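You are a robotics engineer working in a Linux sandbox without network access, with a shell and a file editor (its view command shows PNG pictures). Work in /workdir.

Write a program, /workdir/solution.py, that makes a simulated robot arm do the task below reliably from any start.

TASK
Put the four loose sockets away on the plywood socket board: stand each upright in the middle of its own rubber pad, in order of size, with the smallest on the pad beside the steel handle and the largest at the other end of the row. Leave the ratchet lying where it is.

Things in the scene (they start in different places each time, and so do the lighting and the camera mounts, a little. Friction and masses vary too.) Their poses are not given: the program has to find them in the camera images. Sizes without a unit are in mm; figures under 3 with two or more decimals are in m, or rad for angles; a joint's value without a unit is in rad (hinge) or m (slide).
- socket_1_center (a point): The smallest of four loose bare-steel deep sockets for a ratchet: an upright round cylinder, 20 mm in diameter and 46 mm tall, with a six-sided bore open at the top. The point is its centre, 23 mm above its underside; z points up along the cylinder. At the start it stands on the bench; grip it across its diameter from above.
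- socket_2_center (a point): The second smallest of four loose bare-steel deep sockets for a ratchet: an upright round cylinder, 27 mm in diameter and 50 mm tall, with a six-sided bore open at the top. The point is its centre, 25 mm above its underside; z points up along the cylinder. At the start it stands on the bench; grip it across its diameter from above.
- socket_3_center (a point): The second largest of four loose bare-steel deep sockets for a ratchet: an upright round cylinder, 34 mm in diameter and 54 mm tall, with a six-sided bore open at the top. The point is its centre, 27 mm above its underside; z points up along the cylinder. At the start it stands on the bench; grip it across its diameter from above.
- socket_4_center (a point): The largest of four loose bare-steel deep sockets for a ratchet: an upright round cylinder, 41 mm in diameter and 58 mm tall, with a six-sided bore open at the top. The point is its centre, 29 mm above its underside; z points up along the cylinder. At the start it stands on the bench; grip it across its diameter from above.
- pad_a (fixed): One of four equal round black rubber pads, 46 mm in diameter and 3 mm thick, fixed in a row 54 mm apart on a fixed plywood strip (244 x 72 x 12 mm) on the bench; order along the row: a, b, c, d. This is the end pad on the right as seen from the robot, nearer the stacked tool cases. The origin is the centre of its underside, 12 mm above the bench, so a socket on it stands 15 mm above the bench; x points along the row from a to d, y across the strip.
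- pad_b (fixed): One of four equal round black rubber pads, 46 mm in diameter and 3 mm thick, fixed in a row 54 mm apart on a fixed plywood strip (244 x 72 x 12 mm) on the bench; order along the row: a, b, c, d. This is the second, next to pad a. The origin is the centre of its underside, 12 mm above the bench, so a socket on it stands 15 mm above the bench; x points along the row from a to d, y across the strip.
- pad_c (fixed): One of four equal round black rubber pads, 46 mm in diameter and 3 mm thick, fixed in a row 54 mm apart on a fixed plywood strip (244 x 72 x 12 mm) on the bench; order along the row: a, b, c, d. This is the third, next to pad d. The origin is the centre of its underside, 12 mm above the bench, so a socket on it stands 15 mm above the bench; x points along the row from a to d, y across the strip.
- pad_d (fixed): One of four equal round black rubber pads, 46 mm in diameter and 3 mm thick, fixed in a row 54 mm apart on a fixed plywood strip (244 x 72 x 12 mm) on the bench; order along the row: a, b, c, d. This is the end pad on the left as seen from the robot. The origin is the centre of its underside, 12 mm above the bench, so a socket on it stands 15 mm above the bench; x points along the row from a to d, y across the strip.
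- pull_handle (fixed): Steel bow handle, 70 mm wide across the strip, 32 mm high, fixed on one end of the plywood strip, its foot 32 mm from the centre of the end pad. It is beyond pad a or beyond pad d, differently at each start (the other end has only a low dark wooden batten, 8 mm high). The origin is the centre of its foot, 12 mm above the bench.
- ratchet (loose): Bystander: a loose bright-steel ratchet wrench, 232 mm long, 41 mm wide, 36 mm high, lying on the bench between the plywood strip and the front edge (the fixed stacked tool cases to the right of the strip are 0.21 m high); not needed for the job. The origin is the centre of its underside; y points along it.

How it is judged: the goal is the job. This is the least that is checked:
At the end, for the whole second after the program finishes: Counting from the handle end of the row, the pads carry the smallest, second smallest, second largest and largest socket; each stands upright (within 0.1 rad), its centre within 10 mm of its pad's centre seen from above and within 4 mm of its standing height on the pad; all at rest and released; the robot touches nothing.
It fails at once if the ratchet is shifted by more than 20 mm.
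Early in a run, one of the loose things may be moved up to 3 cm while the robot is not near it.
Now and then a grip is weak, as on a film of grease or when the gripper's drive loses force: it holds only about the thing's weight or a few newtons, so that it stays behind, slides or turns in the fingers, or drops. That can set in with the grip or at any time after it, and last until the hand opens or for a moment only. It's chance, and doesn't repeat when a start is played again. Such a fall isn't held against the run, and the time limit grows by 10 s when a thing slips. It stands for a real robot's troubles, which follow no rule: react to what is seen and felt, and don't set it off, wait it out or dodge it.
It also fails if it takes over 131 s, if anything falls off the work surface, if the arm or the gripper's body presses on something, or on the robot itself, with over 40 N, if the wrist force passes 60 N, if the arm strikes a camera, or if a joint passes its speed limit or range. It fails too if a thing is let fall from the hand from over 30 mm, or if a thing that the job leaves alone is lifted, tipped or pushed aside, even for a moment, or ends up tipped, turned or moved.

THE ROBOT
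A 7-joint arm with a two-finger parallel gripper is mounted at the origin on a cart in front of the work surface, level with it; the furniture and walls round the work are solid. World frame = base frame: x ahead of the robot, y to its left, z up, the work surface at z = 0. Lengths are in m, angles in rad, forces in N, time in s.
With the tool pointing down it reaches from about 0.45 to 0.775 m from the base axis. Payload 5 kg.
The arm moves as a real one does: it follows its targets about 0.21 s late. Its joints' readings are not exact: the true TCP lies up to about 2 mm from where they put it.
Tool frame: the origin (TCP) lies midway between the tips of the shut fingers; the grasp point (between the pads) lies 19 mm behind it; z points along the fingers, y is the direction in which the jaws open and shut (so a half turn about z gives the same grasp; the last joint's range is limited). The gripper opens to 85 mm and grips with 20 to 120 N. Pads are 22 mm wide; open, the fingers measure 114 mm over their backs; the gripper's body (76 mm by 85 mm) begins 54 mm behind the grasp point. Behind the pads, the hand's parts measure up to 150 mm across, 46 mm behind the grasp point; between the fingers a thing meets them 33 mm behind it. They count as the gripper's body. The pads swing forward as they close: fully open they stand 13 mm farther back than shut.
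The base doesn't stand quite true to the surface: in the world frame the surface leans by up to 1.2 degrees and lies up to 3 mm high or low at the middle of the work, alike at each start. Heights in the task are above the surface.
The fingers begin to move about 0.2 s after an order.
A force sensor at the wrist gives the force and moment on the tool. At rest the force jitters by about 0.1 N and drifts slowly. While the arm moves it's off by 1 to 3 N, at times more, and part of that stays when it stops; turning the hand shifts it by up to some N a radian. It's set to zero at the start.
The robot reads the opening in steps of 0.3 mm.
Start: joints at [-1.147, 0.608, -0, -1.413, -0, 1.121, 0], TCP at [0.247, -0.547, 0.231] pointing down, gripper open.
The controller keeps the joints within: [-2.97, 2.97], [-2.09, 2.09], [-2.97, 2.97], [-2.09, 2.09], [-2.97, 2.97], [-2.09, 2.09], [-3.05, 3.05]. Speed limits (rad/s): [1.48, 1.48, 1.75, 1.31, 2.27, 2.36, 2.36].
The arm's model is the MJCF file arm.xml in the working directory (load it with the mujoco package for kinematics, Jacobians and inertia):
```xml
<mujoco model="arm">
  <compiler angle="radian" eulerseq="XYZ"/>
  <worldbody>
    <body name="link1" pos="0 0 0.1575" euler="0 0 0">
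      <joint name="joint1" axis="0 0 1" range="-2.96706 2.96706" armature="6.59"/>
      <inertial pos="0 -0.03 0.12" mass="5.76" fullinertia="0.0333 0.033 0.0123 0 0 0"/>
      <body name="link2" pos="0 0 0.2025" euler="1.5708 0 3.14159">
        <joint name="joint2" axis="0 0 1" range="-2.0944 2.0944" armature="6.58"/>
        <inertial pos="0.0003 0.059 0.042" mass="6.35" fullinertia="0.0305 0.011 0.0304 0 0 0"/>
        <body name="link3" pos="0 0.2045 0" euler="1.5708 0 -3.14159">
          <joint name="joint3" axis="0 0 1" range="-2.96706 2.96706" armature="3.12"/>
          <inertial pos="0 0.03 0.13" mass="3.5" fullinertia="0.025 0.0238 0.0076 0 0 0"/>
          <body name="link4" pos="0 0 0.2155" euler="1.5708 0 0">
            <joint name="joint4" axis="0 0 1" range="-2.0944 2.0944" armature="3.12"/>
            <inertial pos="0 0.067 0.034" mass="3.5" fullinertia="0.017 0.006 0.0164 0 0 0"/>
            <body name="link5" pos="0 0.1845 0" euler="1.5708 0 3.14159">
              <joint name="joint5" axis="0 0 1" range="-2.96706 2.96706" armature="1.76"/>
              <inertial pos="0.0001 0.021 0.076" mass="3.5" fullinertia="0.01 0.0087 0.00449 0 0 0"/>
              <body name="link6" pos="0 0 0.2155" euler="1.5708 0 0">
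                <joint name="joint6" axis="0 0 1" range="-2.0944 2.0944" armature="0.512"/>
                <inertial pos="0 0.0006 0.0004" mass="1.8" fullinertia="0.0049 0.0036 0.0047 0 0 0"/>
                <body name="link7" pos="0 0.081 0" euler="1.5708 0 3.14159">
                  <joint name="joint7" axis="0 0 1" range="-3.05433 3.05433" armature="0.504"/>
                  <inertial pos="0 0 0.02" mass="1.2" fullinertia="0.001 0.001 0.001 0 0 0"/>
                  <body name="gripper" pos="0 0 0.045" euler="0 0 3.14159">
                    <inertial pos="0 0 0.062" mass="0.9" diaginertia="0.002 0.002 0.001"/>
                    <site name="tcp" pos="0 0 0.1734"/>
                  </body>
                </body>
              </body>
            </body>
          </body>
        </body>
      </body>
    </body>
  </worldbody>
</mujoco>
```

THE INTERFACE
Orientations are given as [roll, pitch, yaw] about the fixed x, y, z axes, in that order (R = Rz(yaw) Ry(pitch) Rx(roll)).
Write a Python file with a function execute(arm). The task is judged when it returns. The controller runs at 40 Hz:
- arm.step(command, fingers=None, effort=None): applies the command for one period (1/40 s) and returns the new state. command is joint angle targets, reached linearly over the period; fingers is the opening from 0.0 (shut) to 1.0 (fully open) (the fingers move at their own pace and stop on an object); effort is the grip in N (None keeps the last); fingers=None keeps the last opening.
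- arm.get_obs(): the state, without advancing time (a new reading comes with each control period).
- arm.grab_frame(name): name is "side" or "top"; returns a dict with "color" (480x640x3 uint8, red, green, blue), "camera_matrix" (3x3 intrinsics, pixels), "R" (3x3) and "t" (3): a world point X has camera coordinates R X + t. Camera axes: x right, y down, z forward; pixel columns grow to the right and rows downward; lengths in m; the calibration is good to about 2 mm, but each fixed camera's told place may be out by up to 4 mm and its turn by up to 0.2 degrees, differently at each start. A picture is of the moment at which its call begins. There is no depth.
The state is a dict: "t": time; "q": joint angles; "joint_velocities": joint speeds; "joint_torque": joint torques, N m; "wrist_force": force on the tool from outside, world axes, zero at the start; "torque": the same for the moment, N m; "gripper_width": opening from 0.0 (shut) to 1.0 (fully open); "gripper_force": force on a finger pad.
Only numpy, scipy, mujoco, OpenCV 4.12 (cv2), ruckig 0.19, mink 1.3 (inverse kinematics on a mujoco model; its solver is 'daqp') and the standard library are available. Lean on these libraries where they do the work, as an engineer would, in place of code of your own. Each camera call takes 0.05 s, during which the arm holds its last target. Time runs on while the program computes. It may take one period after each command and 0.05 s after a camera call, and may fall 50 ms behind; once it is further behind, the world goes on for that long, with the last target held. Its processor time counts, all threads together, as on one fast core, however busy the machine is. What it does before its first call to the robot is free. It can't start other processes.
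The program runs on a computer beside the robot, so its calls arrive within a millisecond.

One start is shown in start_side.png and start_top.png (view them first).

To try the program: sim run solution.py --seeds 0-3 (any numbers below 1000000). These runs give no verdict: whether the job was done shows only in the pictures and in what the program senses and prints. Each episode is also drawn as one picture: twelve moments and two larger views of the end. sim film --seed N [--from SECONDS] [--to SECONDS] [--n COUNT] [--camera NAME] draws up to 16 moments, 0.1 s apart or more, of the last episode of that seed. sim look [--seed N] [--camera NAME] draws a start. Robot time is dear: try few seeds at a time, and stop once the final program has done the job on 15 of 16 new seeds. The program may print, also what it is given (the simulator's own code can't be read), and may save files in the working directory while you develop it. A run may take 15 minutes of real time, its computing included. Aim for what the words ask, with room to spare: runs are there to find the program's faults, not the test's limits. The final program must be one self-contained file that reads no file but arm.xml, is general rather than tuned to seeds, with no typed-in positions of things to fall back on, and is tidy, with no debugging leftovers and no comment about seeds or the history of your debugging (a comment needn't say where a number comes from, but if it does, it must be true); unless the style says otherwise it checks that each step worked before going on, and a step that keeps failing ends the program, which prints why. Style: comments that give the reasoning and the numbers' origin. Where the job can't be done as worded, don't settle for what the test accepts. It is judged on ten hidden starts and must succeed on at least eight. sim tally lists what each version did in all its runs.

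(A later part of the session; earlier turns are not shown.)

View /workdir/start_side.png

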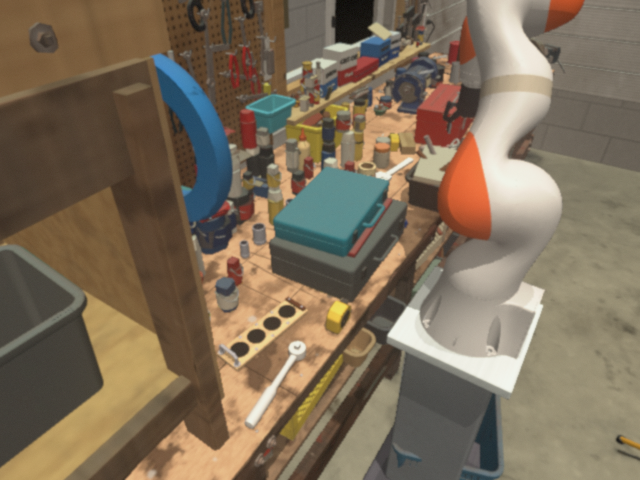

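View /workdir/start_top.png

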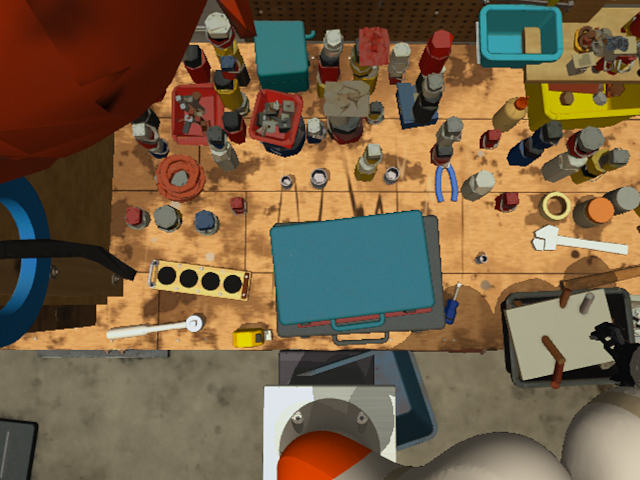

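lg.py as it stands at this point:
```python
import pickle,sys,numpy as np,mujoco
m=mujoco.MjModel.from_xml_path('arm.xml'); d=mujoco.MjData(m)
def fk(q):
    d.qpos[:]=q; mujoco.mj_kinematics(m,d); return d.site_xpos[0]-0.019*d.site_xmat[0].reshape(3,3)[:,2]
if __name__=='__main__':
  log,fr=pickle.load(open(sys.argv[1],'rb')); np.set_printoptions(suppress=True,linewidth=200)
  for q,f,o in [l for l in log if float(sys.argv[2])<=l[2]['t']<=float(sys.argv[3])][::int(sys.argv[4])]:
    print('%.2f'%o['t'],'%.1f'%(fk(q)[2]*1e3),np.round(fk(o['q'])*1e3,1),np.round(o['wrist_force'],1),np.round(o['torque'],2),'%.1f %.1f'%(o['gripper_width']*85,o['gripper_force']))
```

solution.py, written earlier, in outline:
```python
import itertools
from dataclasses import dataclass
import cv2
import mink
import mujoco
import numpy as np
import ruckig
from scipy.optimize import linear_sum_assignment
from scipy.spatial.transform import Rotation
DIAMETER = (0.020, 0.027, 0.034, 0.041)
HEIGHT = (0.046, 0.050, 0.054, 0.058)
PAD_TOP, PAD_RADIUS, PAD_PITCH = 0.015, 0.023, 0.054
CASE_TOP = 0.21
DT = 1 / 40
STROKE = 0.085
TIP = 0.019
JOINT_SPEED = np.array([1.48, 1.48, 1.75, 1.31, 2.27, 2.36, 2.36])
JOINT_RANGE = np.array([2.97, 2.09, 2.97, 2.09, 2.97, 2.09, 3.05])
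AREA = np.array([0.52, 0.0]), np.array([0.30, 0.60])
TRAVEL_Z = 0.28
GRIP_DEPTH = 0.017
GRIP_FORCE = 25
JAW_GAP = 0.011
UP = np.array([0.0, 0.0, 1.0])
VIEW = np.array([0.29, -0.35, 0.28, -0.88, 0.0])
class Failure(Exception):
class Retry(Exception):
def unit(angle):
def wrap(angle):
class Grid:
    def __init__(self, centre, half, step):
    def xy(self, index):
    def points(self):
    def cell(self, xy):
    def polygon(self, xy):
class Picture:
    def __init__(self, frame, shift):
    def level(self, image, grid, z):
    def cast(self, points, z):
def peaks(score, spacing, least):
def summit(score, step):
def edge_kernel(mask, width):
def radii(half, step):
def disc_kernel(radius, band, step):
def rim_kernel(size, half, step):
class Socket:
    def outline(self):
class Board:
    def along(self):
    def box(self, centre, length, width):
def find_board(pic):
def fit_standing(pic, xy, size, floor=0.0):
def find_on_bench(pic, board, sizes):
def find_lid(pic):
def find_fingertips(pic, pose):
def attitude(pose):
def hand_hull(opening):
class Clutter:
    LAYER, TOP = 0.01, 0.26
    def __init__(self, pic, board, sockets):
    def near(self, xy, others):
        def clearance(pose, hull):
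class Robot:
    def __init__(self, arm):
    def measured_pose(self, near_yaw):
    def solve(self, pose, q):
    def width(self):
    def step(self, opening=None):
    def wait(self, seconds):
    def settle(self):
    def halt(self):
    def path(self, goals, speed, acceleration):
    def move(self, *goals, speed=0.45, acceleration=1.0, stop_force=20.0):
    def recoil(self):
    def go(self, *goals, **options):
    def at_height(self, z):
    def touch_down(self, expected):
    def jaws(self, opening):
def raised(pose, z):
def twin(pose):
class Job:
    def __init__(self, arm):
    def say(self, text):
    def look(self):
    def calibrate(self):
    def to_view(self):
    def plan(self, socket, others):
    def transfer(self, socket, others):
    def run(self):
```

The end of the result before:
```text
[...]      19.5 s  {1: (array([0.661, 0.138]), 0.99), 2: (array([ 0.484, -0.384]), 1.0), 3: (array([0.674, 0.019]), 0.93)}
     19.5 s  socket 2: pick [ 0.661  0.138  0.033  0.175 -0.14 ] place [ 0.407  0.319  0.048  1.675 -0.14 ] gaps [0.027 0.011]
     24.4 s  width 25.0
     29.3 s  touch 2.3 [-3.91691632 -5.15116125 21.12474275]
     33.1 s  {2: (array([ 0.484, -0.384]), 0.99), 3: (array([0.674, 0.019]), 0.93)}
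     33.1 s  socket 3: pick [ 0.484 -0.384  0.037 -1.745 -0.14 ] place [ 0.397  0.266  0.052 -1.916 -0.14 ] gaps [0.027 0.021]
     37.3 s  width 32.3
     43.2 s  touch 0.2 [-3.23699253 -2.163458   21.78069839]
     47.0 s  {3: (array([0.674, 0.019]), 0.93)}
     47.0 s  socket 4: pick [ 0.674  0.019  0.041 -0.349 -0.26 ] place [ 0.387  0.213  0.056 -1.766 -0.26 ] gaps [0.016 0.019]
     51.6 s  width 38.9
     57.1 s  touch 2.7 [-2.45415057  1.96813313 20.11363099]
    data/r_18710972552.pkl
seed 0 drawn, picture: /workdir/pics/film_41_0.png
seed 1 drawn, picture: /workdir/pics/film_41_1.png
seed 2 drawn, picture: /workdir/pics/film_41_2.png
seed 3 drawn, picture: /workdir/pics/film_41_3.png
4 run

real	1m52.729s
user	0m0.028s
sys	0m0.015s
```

```bash
cd /workdir; python lg.py data/r_18724811046.pkl 9.2 17.8 5; echo;  python lg.py data/r_18711453033.pkl 35.9 41.8 5; cat > ends.py <<'E'
import pickle,sys,cv2,numpy as np
from solution import *
R=[]
for f in sys.argv[1:]:
    log,fr=pickle.load(open(f,'rb')); T=[x[2] for x in fr if x[1]=='top']; b=find_board(Picture(T[0],(0,0))); p=Picture(T[-1],(0,0))
    g=Grid(b.pads.mean(0),(.07,.15),.0005); im=p.level(T[-1]['color'],g,.067)
    for k,xy in enumerate(b.pads):
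        c=p.cast(np.append(xy,PAD_TOP+HEIGHT[k]),.067); i=g.cell(c); cv2.drawMarker(im,(int(i[1]),int(i[0])),(255,0,0),0,8)
    print([(np.round((s.xy-b.pads[s.size])*1e3).tolist(),round(s.score,2)) for s in [fit_standing(p,b.pads[k],k,PAD_TOP) for k in range(4)]])
    R.append(im[::-1,::-1,::-1])
while len(R)%2: R.append(R[0]*0)
cv2.imwrite('pics/a.png',np.vstack([np.hstack(R[i:i+2]) for i in range(0,len(R),2)]))
E
python ends.py data/r_18724811046.pkl data/r_18711453033.pkl data/r_18712775261.pkl data/r_18710972552.pkl
```

View /workdir/pics/a.png

View /workdir/pics/film_41_1.png

```text
9.20 29.0 [ 662.  -172.    29.1] [-2.  -2.2 -0.4] [-0.21  0.14  0.03] 39.5 0.0
9.32 29.0 [ 662. -172.   29.] [-2.2 -2.  -0.1] [-0.23  0.11  0.04] 21.2 0.2
9.45 29.0 [ 662.1 -172.    29.1] [-2.1 -2.2  1.6] [-0.17  0.16  0.04] 18.0 26.9
9.57 29.6 [ 662.  -172.    29.1] [-2.1 -2.2  1.6] [-0.17  0.17  0.04] 18.0 26.9
9.70 39.1 [ 661.9 -172.    29.6] [-1.9 -2.3 -1.7] [-0.24  0.15  0.03] 18.0 26.7
9.82 64.1 [ 661.8 -171.9   35.9] [-1.4 -2.1 -2.6] [-0.23  0.14  0.03] 18.3 19.6
9.95 104.7 [ 661.9 -171.9   53.8] [-2.1 -1.8 -3.3] [-0.25  0.15  0.04] 18.6 9.6
10.07 157.9 [ 662.4 -172.    85.9] [-1.9 -1.1 -3.2] [-0.23  0.15  0.03] 18.6 9.5
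10.20 210.1 [ 663.1 -172.2  130.8] [-2.4 -1.4 -2.5] [-0.23  0.14  0.03] 18.6 9.5
10.32 248.8 [ 663.6 -172.3  180.2] [-1.2 -2.1 -0.1] [-0.21  0.14  0.03] 18.6 9.5
10.45 271.9 [ 663.5 -172.3  223.2] [-2.1 -1.2  0.2] [-0.21  0.14  0.03] 18.6 9.5
10.57 279.7 [ 663.  -172.2  253.9] [-1.9 -2.4  1.5] [-0.21  0.13  0.03] 18.6 9.5
10.70 280.0 [ 662.4 -171.4  270.5] [-1.  -2.8  1.1] [-0.24  0.13  0.03] 18.6 9.5
10.82 280.0 [ 661.2 -166.4  276.8] [-1.8 -4.  -0.4] [-0.28  0.13  0.02] 18.6 9.5
10.95 280.0 [ 658.8 -154.1  279. ] [-0.7 -3.8 -1.1] [-0.28  0.13  0.02] 18.6 9.5
11.07 280.0 [ 654.4 -133.6  279.7] [-1.9 -2.5 -2. ] [-0.24  0.17  0.03] 18.6 9.5
11.20 280.0 [ 648.7 -110.3  280. ] [-2.9 -0.1 -1.5] [-0.13  0.2   0.03] 18.6 9.5
11.32 280.0 [643.1 -91.5 280. ] [-3.1 -1.7 -1.2] [-0.15  0.21  0.02] 18.6 9.5
11.45 280.0 [637.7 -75.  280. ] [-2.  -1.7 -1.9] [-0.13  0.2   0.02] 18.6 9.5
11.57 280.0 [632.1 -59.4 280. ] [-1.7 -1.2 -0.9] [-0.11  0.2   0.01] 18.6 9.5
11.70 280.0 [626.2 -44.4 280. ] [-2.  -1.6 -0.7] [-0.09  0.22  0.01] 18.6 9.5
11.82 280.0 [620.  -29.6 280. ] [-2.5 -1.3 -0.6] [-0.08  0.22  0.01] 18.6 9.5
11.95 280.0 [613.5 -15.3 280. ] [-0.5 -1.3 -1.5] [-0.05  0.21  0.01] 18.6 9.5
12.07 280.0 [606.7  -1.2 280. ] [-1.3 -0.2 -1. ] [-0.03  0.23  0.01] 18.6 9.5
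12.20 280.0 [599.5  12.6 280. ] [-1.5 -0.9 -0.1] [-0.    0.22  0.01] 18.6 9.5
12.32 280.0 [592.1  26.  280. ] [-1.8  0.3 -0.8] [0.02 0.22 0.01] 18.6 9.5
12.45 280.0 [584.3  39.  280. ] [-2.4 -0.2 -0.3] [0.02 0.21 0.01] 18.6 9.5
12.57 280.0 [576.3  51.8 280. ] [-1.2  0.6 -0.9] [0.05 0.2  0.01] 18.6 9.5
12.70 280.0 [568.   64.2 279.9] [-1.3 -0.8 -0.9] [0.07 0.19 0.  ] 18.6 9.5
12.82 280.0 [559.4  76.2 279.9] [-1.  -0.3 -0.9] [0.07 0.18 0.01] 18.6 9.5
12.95 280.0 [550.6  87.9 280. ] [-1.  -0.7 -0.5] [0.08 0.16 0.01] 18.6 9.5
13.07 280.0 [541.5  99.2 279.9] [-0.1  0.4 -0.9] [0.12 0.14 0.01] 18.6 9.5
13.20 280.0 [532.3 110.1 280. ] [-0.8  0.  -0.5] [ 0.11  0.14 -0.  ] 18.6 9.5
13.32 280.0 [522.4 121.1 279.9] [ 0.3 -1.4 -0.9] [0.08 0.1  0.01] 18.6 9.5
13.45 280.0 [508.1 135.8 279.9] [-0.2  0.6  0.3] [0.13 0.08 0.01] 18.6 9.5
13.57 280.0 [490.  153.  279.9] [ 0.3 -0.2 -1.4] [0.15 0.05 0.  ] 18.6 9.5
13.70 280.0 [470.  170.  279.9] [ 0.2 -0.1 -1.3] [ 0.17  0.03 -0.  ] 18.6 9.5
13.82 280.0 [449.1 185.7 279.9] [-0.7 -0.  -1.3] [0.2  0.01 0.  ] 18.6 9.5
13.95 280.0 [429.1 199.  279.9] [-1.2  0.2 -0.3] [ 0.2   0.01 -0.02] 18.6 9.5
14.07 280.0 [412.9 208.7 280. ] [ 0.5  0.5 -0.1] [ 0.18 -0.03 -0.01] 18.6 9.5
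14.20 277.4 [401.9 214.8 279.9] [ 0.1  0.1 -0.8] [ 0.18 -0.03 -0.01] 18.6 9.5
14.32 261.8 [396.4 217.7 277.8] [ 0.4 -0.3 -0. ] [ 0.15 -0.05 -0.  ] 18.6 9.5
14.45 230.5 [394.6 218.8 267.3] [ 0.5 -0.5  0.7] [ 0.14 -0.07  0.  ] 18.6 9.5
14.57 184.4 [394.4 219.4 243.8] [ 0.9 -0.9  1.5] [ 0.13 -0.09  0.  ] 18.6 9.5
14.70 133.3 [394.8 219.8 206.3] [ 0.9 -0.6 -0.1] [ 0.14 -0.09  0.  ] 18.6 9.5
14.82 91.9 [395.2 220.  160.7] [ 0.  -0.2 -1. ] [ 0.16 -0.1  -0.  ] 18.6 9.5
14.95 66.1 [395.  219.8 117.6] [ 0.3 -0.8 -2.5] [ 0.17 -0.09  0.01] 18.6 9.5
15.07 55.7 [394.3 219.5  85.2] [ 0.5 -0.4 -2.2] [ 0.15 -0.1   0.  ] 18.6 9.5
15.20 55.0 [393.7 219.2  66.4] [ 0.9 -1.  -2.2] [ 0.15 -0.11  0.01] 18.6 9.5
15.32 55.0 [393.5 219.2  58.8] [ 0.6 -0.6 -1.8] [ 0.14 -0.1   0.01] 18.6 9.5
15.45 55.0 [393.4 219.2  56.2] [ 1.  -0.5 -1.1] [ 0.15 -0.09  0.  ] 18.6 9.5
15.57 55.0 [393.4 219.2  55.4] [ 0.6 -1.  -0.8] [ 0.15 -0.1  -0.  ] 18.6 9.5
15.70 54.4 [393.4 219.2  55.1] [ 0.8 -0.7 -0.9] [ 0.15 -0.1   0.01] 18.6 9.5
15.82 53.3 [393.4 219.1  54.6] [ 0.8 -0.6 -1.2] [ 0.14 -0.1  -0.  ] 18.6 9.5
15.95 52.2 [393.4 219.1  53.8] [ 0.8 -0.2 -1. ] [ 0.16 -0.1   0.  ] 18.6 9.5
16.07 51.0 [393.4 219.2  52.7] [ 0.8 -0.4 -0.8] [ 0.16 -0.09  0.  ] 18.6 9.5
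16.20 49.9 [393.4 219.1  51.6] [ 0.8 -0.6 -1.1] [ 0.15 -0.1   0.01] 18.6 9.5
16.32 48.8 [393.4 219.2  50.6] [ 0.5 -0.5 -0.7] [ 0.14 -0.08  0.  ] 18.6 9.5
16.45 47.7 [393.4 219.2  49.4] [ 0.6 -0.6 -1. ] [ 0.15 -0.09  0.  ] 18.6 9.5
16.57 46.5 [393.4 219.1  48.3] [ 0.8 -0.4 -1. ] [ 0.15 -0.1   0.01] 18.6 9.5
16.70 45.4 [393.4 219.1  47.2] [ 0.6 -0.3 -1. ] [ 0.15 -0.09  0.  ] 18.6 9.5
16.82 44.3 [393.4 219.2  46.1] [ 0.9 -0.1  0.6] [ 0.16 -0.06 -0.  ] 18.6 9.7
16.95 43.2 [393.4 219.2  44.9] [ 0.9 -0.7  0.4] [ 0.14 -0.04  0.01] 18.6 9.5
17.07 42.0 [393.4 219.2  43.8] [ 0.8 -0.3  0.8] [ 0.13 -0.06  0.  ] 18.6 9.5
17.20 40.9 [393.4 219.2  42.7] [ 0.8 -0.7  0.6] [ 0.13 -0.04  0.  ] 18.6 9.5
17.32 39.8 [393.4 219.2  41.6] [ 0.6 -0.6  0.3] [ 0.13 -0.03 -0.  ] 18.6 9.5
17.45 38.7 [393.4 219.2  40.4] [ 0.4 -0.9  0.6] [ 0.12 -0.02 -0.01] 18.6 9.5
17.57 37.5 [393.4 219.2  39.3] [ 0.2 -0.9  0. ] [ 0.13 -0.01 -0.01] 18.6 9.5
17.70 40.5 [393.5 219.2  38.5] [-3.2 -1.4 30.4] [-0.73  1.1  -0.08] 18.0 30.7

35.91 37.0 [ 494.  -374.    37.1] [-0.1  0.1  0.2] [-0.15 -0.05  0.  ] 56.1 0.0
36.03 37.0 [ 494. -374.   37.] [-0.   0.1  0.1] [-0.16 -0.06  0.01] 42.7 0.0
36.16 37.0 [ 494.  -374.    37.1] [-0.8  0.4  4.4] [-0.02  0.2   0.01] 32.3 25.8
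36.28 37.0 [ 494.  -374.1   37.2] [-1.   0.2  4.8] [-0.02  0.25  0.01] 32.3 25.8
36.41 41.5 [ 494.  -374.    37.2] [-0.3 -0.2 -0.8] [-0.21  0.01  0.  ] 32.3 25.3
36.53 60.2 [ 493.9 -373.9   40.3] [ 0.1  0.3 -3.7] [-0.19 -0.07  0.  ] 32.3 25.2
36.66 94.6 [ 493.9 -373.9   53. ] [-0.5 -0.1 -3.6] [-0.21 -0.07 -0.  ] 32.3 25.2
36.78 143.6 [ 494.1 -374.1   79.3] [ 0.6  0.  -4.8] [-0.2  -0.07  0.01] 32.3 25.2
36.91 196.9 [ 494.7 -374.5  119.5] [-0.3 -0.7 -2.8] [-0.2  -0.07  0.01] 32.3 25.2
37.03 239.8 [ 495.2 -374.9  167.6] [-0.8 -0.5 -1. ] [-0.19 -0.07 -0.  ] 32.3 25.2
37.16 267.1 [ 495.3 -374.9  212.7] [-0.   0.3 -0.5] [-0.18 -0.07  0.  ] 32.3 25.2
37.28 278.9 [ 494.9 -374.7  246.9] [-0.   0.2  0.1] [-0.18 -0.07  0.01] 32.3 25.2
37.41 280.0 [ 494.9 -373.8  267.2] [-0.2  0.3  0.5] [-0.22 -0.03  0.01] 32.3 25.2
37.53 280.0 [ 498.3 -367.5  275.7] [-0.7 -1.7 -1.1] [-0.29  0.01  0.01] 32.3 25.2
37.66 280.0 [ 508.4 -350.2  278.5] [-0.6 -2.2 -1.9] [-0.32  0.    0.02] 32.3 25.2
37.78 280.0 [ 525.3 -318.4  279.5] [-0.5 -1.6 -2.1] [-0.33 -0.02  0.02] 32.3 25.2
37.91 280.0 [ 545.8 -272.4  279.7] [ 0.3 -0.9 -1.3] [-0.27 -0.08  0.  ] 32.3 25.2
38.03 280.0 [ 564.6 -217.6  279.9] [-0.1 -0.5 -1.6] [-0.22 -0.09 -0.01] 32.3 25.2
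38.16 280.0 [ 578.5 -159.1  279.9] [ 0.1  0.  -2.5] [-0.2 -0.1 -0. ] 32.3 25.2
38.28 280.0 [586.4 -98.9 279.9] [ 2.3 -0.7 -2.3] [-0.19 -0.1  -0.01] 32.3 25.2
38.41 280.0 [588.2 -38.6 280. ] [ 0.9  1.3 -1.6] [-0.18 -0.1  -0.01] 32.3 25.2
38.53 280.0 [583.8  21.2 280. ] [ 1.9  0.2 -1.8] [-0.18 -0.08 -0.01] 32.3 25.1
38.66 280.0 [573.4  79.7 279.9] [ 0.3  0.8 -1.7] [-0.17 -0.08 -0.01] 32.0 31.1
38.78 280.0 [557.1 136.2 279.9] [ 0.7 -0.2 -1.2] [-0.17 -0.07 -0.01] 32.0 31.1
38.91 280.0 [535.4 190.4 280. ] [-0.1  0.3 -2.5] [-0.17 -0.06 -0.01] 32.0 31.1
39.03 280.0 [508.7 241.3 280. ] [-0.7  2.5 -2. ] [-0.13 -0.03 -0.  ] 32.0 31.2
39.16 280.0 [479.5 285.5 279.9] [-1.7  1.9 -2.2] [-0.08  0.03  0.  ] 32.0 31.2
39.28 280.0 [453.5 318.4 280. ] [-2.2  1.6 -1.9] [-0.07  0.08  0.01] 32.0 31.2
39.41 277.4 [435.  339.1 279.9] [-2.3  1.8 -2.1] [-0.09  0.11  0.01] 32.0 31.2
39.53 261.8 [425.5 348.9 277.8] [-1.2  0.7 -0.2] [-0.12  0.07  0.01] 32.0 31.2
39.66 230.5 [422.2 352.6 267.3] [-0.7  0.  -0.2] [-0.16  0.03 -0.  ] 32.0 31.2
39.78 184.7 [421.4 354.  243.8] [-0.9  0.3  0.4] [-0.17  0.02 -0.01] 32.0 31.2
39.91 134.9 [421.5 354.8 206.6] [ 0.3 -1.2 -1.2] [-0.19  0.01 -0.  ] 32.0 31.2
40.03 95.5 [421.5 355.3 161.8] [ 0.9 -1.3 -3.1] [-0.2   0.01 -0.  ] 32.0 31.2
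40.16 71.8 [421.2 355.2 120.2] [-0.7  0.8 -3.3] [-0.22  0.01 -0.01] 32.0 31.2
40.28 63.4 [420.8 354.7  89.7] [ 0.   0.6 -3.8] [-0.21  0.02 -0.01] 32.0 31.2
40.41 63.0 [420.4 354.2  72.7] [-0.1 -0.3 -3. ] [-0.21  0.02 -0.01] 32.0 31.2
40.53 63.0 [420.3 354.   66.1] [-0.4  0.1 -2.5] [-0.2   0.01 -0.  ] 32.0 31.2
40.66 63.0 [420.3 354.   63.9] [-0.1 -0.4 -2.1] [-0.2   0.01  0.  ] 32.0 31.2
40.78 63.0 [420.3 354.   63.2] [-0.2  0.  -1.8] [-0.19  0.01 -0.  ] 32.0 31.2
40.91 62.2 [420.3 354.   63. ] [-0.1  0.1 -1.5] [-0.2   0.01  0.  ] 32.0 31.2
41.03 61.1 [420.3 354.   62.5] [ 0.2 -0.2 -1.6] [-0.19  0.01  0.  ] 32.0 31.2
41.16 59.9 [420.3 354.   61.5] [ 0.  -0.  -1.6] [-0.2   0.01  0.01] 32.0 31.2
41.28 58.8 [420.3 354.   60.5] [ 0.1  0.1 -1.4] [-0.19  0.02  0.  ] 32.0 31.2
41.41 57.7 [420.3 354.   59.4] [-0.5 -0.1 -1.5] [-0.2   0.01 -0.  ] 32.0 31.2
41.53 56.6 [420.3 354.   58.3] [-0.7  0.2 -1.4] [-0.19  0.02 -0.01] 32.0 31.2
41.66 59.5 [420.3 354.2  57.6] [-2.6  0.1 11.1] [-0.13  0.53  0.02] 32.0 32.6
41.78 57.8 [420.3 354.   58. ] [-0.8 -0.1 -1.1] [-0.2   0.03 -0.01] 32.0 31.3
[([12.0, -7.0], 0.53), ([-1.0, 1.0], 0.53), ([1.0, 4.0], 0.66), ([0.0, 2.0], 0.91)]
[([12.0, -2.0], 0.55), ([-1.0, 0.0], 0.61), ([-1.0, -1.0], 0.78), ([0.0, 2.0], 0.87)]
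[([1.0, 5.0], 0.54), ([0.0, 2.0], 0.64), ([0.0, 1.0], 0.79), ([0.0, 2.0], 0.95)]
[([-1.0, 4.0], 0.57), ([-1.0, 3.0], 0.63), ([-2.0, 0.0], 0.76), ([-1.0, 0.0], 0.97)]
```

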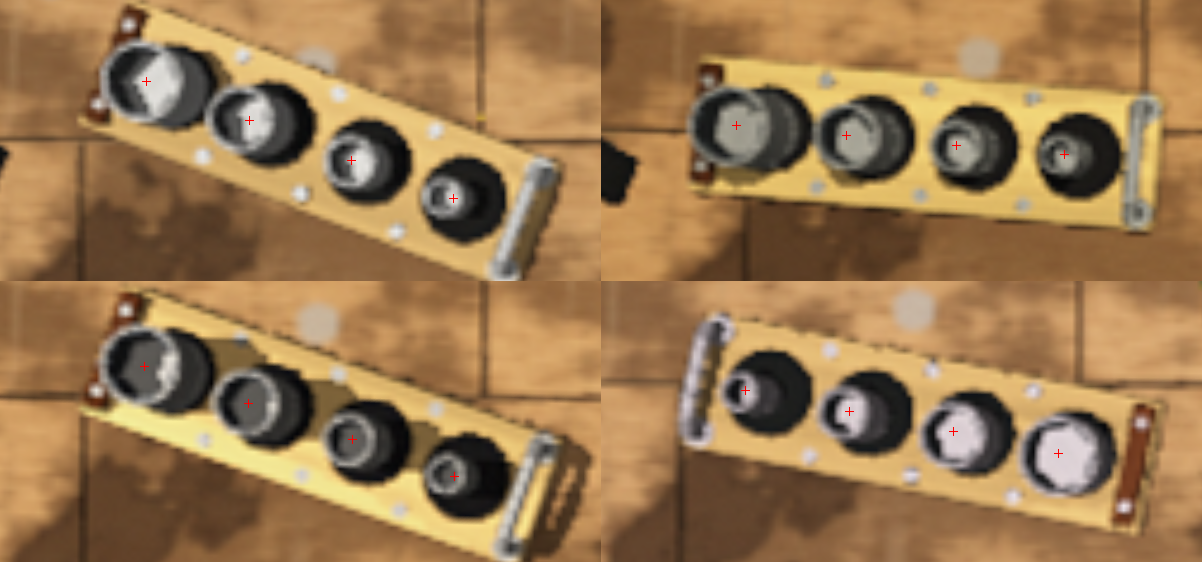

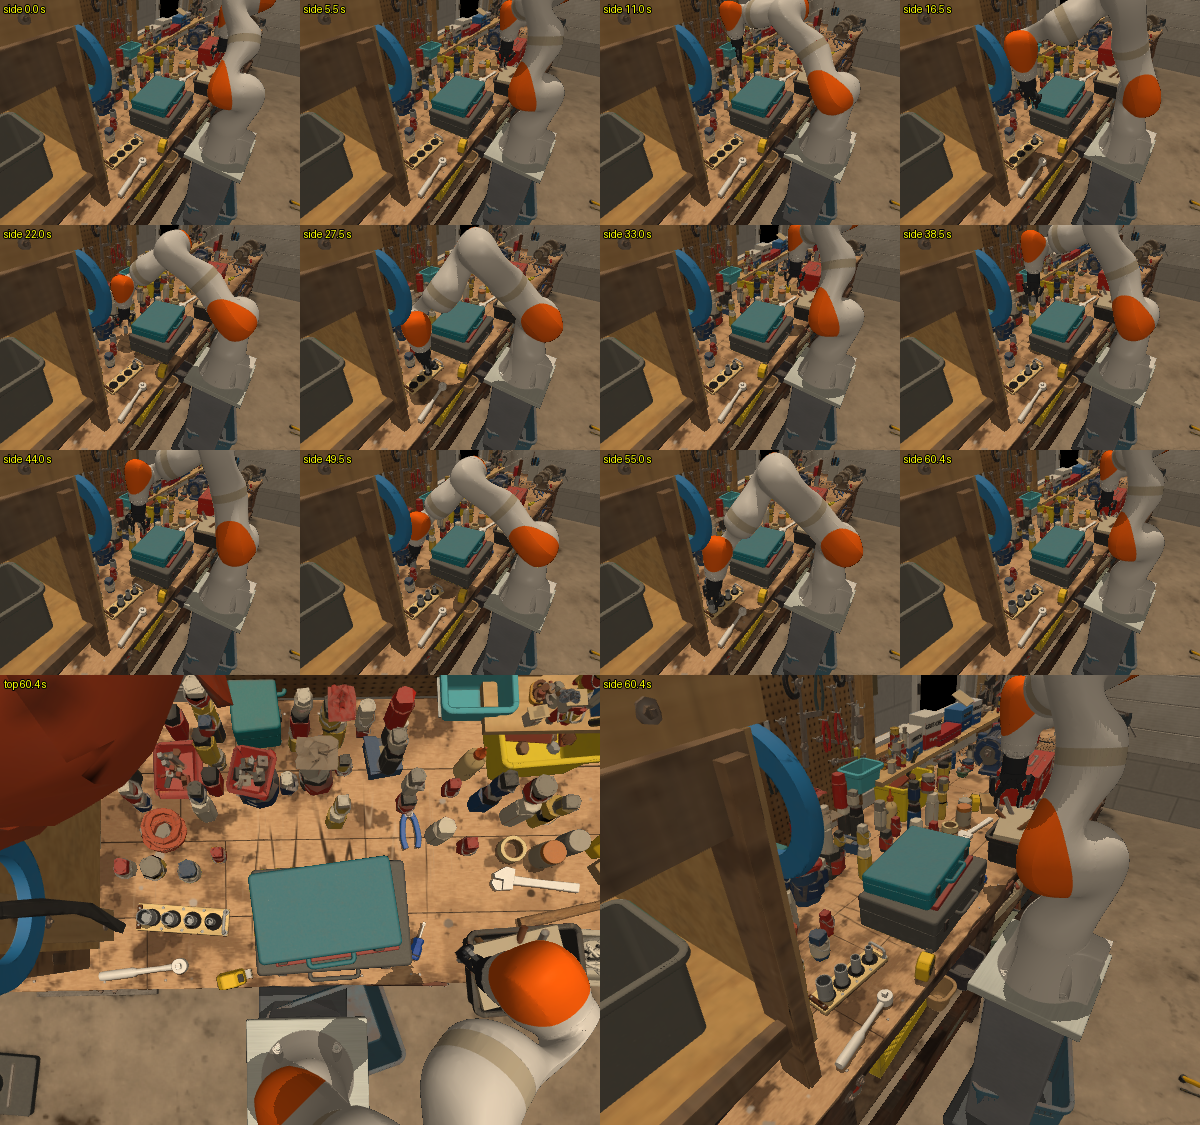

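```bash
cd /workdir; python lg.py data/r_18711453033.pkl 38.3 38.8 1; python - <<'E'
import pickle,glob,numpy as np
for f in sorted(glob.glob('data/r_187*')):
    log,fr=pickle.load(open(f,'rb')); g=np.array([o['gripper_force'] for _,_,o in log]); on=np.flatnonzero(np.diff(g>3))
    print(f,[(round(g[a+10:b-25].min(),1),round(g[a+10:b-25].max(),1)) for a,b in zip(on[::2],on[1::2]) if b-a>40])
E
```

```text
38.31 280.0 [587.3 -86.9 280. ] [ 0.1 -0.3 -2.1] [-0.19 -0.1   0.  ] 32.3 25.2
38.33 280.0 [587.9 -74.7 279.9] [ 0.8 -0.4 -0.8] [-0.19 -0.09 -0.  ] 32.3 25.2
38.36 280.0 [588.2 -62.7 279.9] [ 1.9 -0.7 -0.5] [-0.19 -0.1  -0.01] 32.3 25.2
38.38 280.0 [588.3 -50.6 279.9] [ 1.3 -0.4 -1.5] [-0.19 -0.09  0.  ] 32.3 25.2
38.41 280.0 [588.2 -38.6 280. ] [ 0.9  1.3 -1.6] [-0.18 -0.1  -0.01] 32.3 25.2
38.43 280.0 [587.8 -26.6 279.9] [ 1.9  2.  -1.9] [-0.16 -0.34 -0.04] 32.3 25.2
38.46 280.0 [587.2 -14.6 279.9] [ 1.   1.8 -1.9] [-0.19 -0.11 -0.01] 32.3 25.2
38.48 280.0 [586.3  -2.6 279.9] [ 1.5  0.5 -1.6] [-0.19 -0.1  -0.  ] 32.3 25.2
38.51 280.0 [585.1   9.3 279.9] [ 1.4 -0.  -2.3] [-0.19 -0.08 -0.01] 32.3 25.2
38.53 280.0 [583.8  21.2 280. ] [ 1.9  0.2 -1.8] [-0.18 -0.08 -0.01] 32.3 25.1
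38.56 280.0 [582.2  33.  280. ] [ 1.9  1.  -1.7] [-0.18 -0.09 -0.01] 32.3 16.8
38.58 280.0 [580.3  44.8 280. ] [ 1.2  0.4 -2.5] [-0.18 -0.08 -0.01] 32.3 15.2
38.61 280.0 [578.2  56.5 280. ] [ 1.2 -0.3 -2.1] [-0.18 -0.08  0.  ] 32.3 14.3
38.63 280.0 [575.9  68.1 280. ] [ 1.4  0.7 -3.3] [-0.19 -0.08 -0.01] 32.0 31.1
38.66 280.0 [573.4  79.7 279.9] [ 0.3  0.8 -1.7] [-0.17 -0.08 -0.01] 32.0 31.1
38.68 280.0 [570.6  91.2 280. ] [ 0.8  1.1 -2.3] [-0.18 -0.08 -0.01] 32.0 31.1
38.71 280.0 [567.5 102.6 279.9] [ 0.3  0.3 -1.3] [-0.17 -0.07 -0.  ] 32.0 31.1
38.73 280.0 [564.3 113.9 279.9] [ 0.4  0.4 -1.6] [-0.18 -0.07 -0.01] 32.0 31.1
38.76 280.0 [560.8 125.1 279.9] [ 0.9 -0.4 -0.4] [-0.18 -0.07 -0.01] 32.0 31.1
38.78 280.0 [557.1 136.2 279.9] [ 0.7 -0.2 -1.2] [-0.17 -0.07 -0.01] 32.0 31.1
data/r_18710972552.pkl [(np.float64(26.3), np.float64(26.5)), (np.float64(25.9), np.float64(26.2)), (np.float64(25.2), np.float64(25.8)), (np.float64(25.1), np.float64(25.7))]
data/r_18711453033.pkl [(np.float64(26.3), np.float64(26.6)), (np.float64(26.1), np.float64(26.5)), (np.float64(14.3), np.float64(31.2)), (np.float64(25.3), np.float64(25.5))]
data/r_18712775261.pkl [(np.float64(26.6), np.float64(26.8)), (np.float64(26.4), np.float64(26.9)), (np.float64(24.9), np.float64(25.1)), (np.float64(25.4), np.float64(25.6))]
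data/r_18724811046.pkl [(np.float64(9.5), np.float64(26.9)), (np.float64(26.2), np.float64(26.6)), (np.float64(24.9), np.float64(25.2)), (np.float64(25.4), np.float64(25.7))]
```

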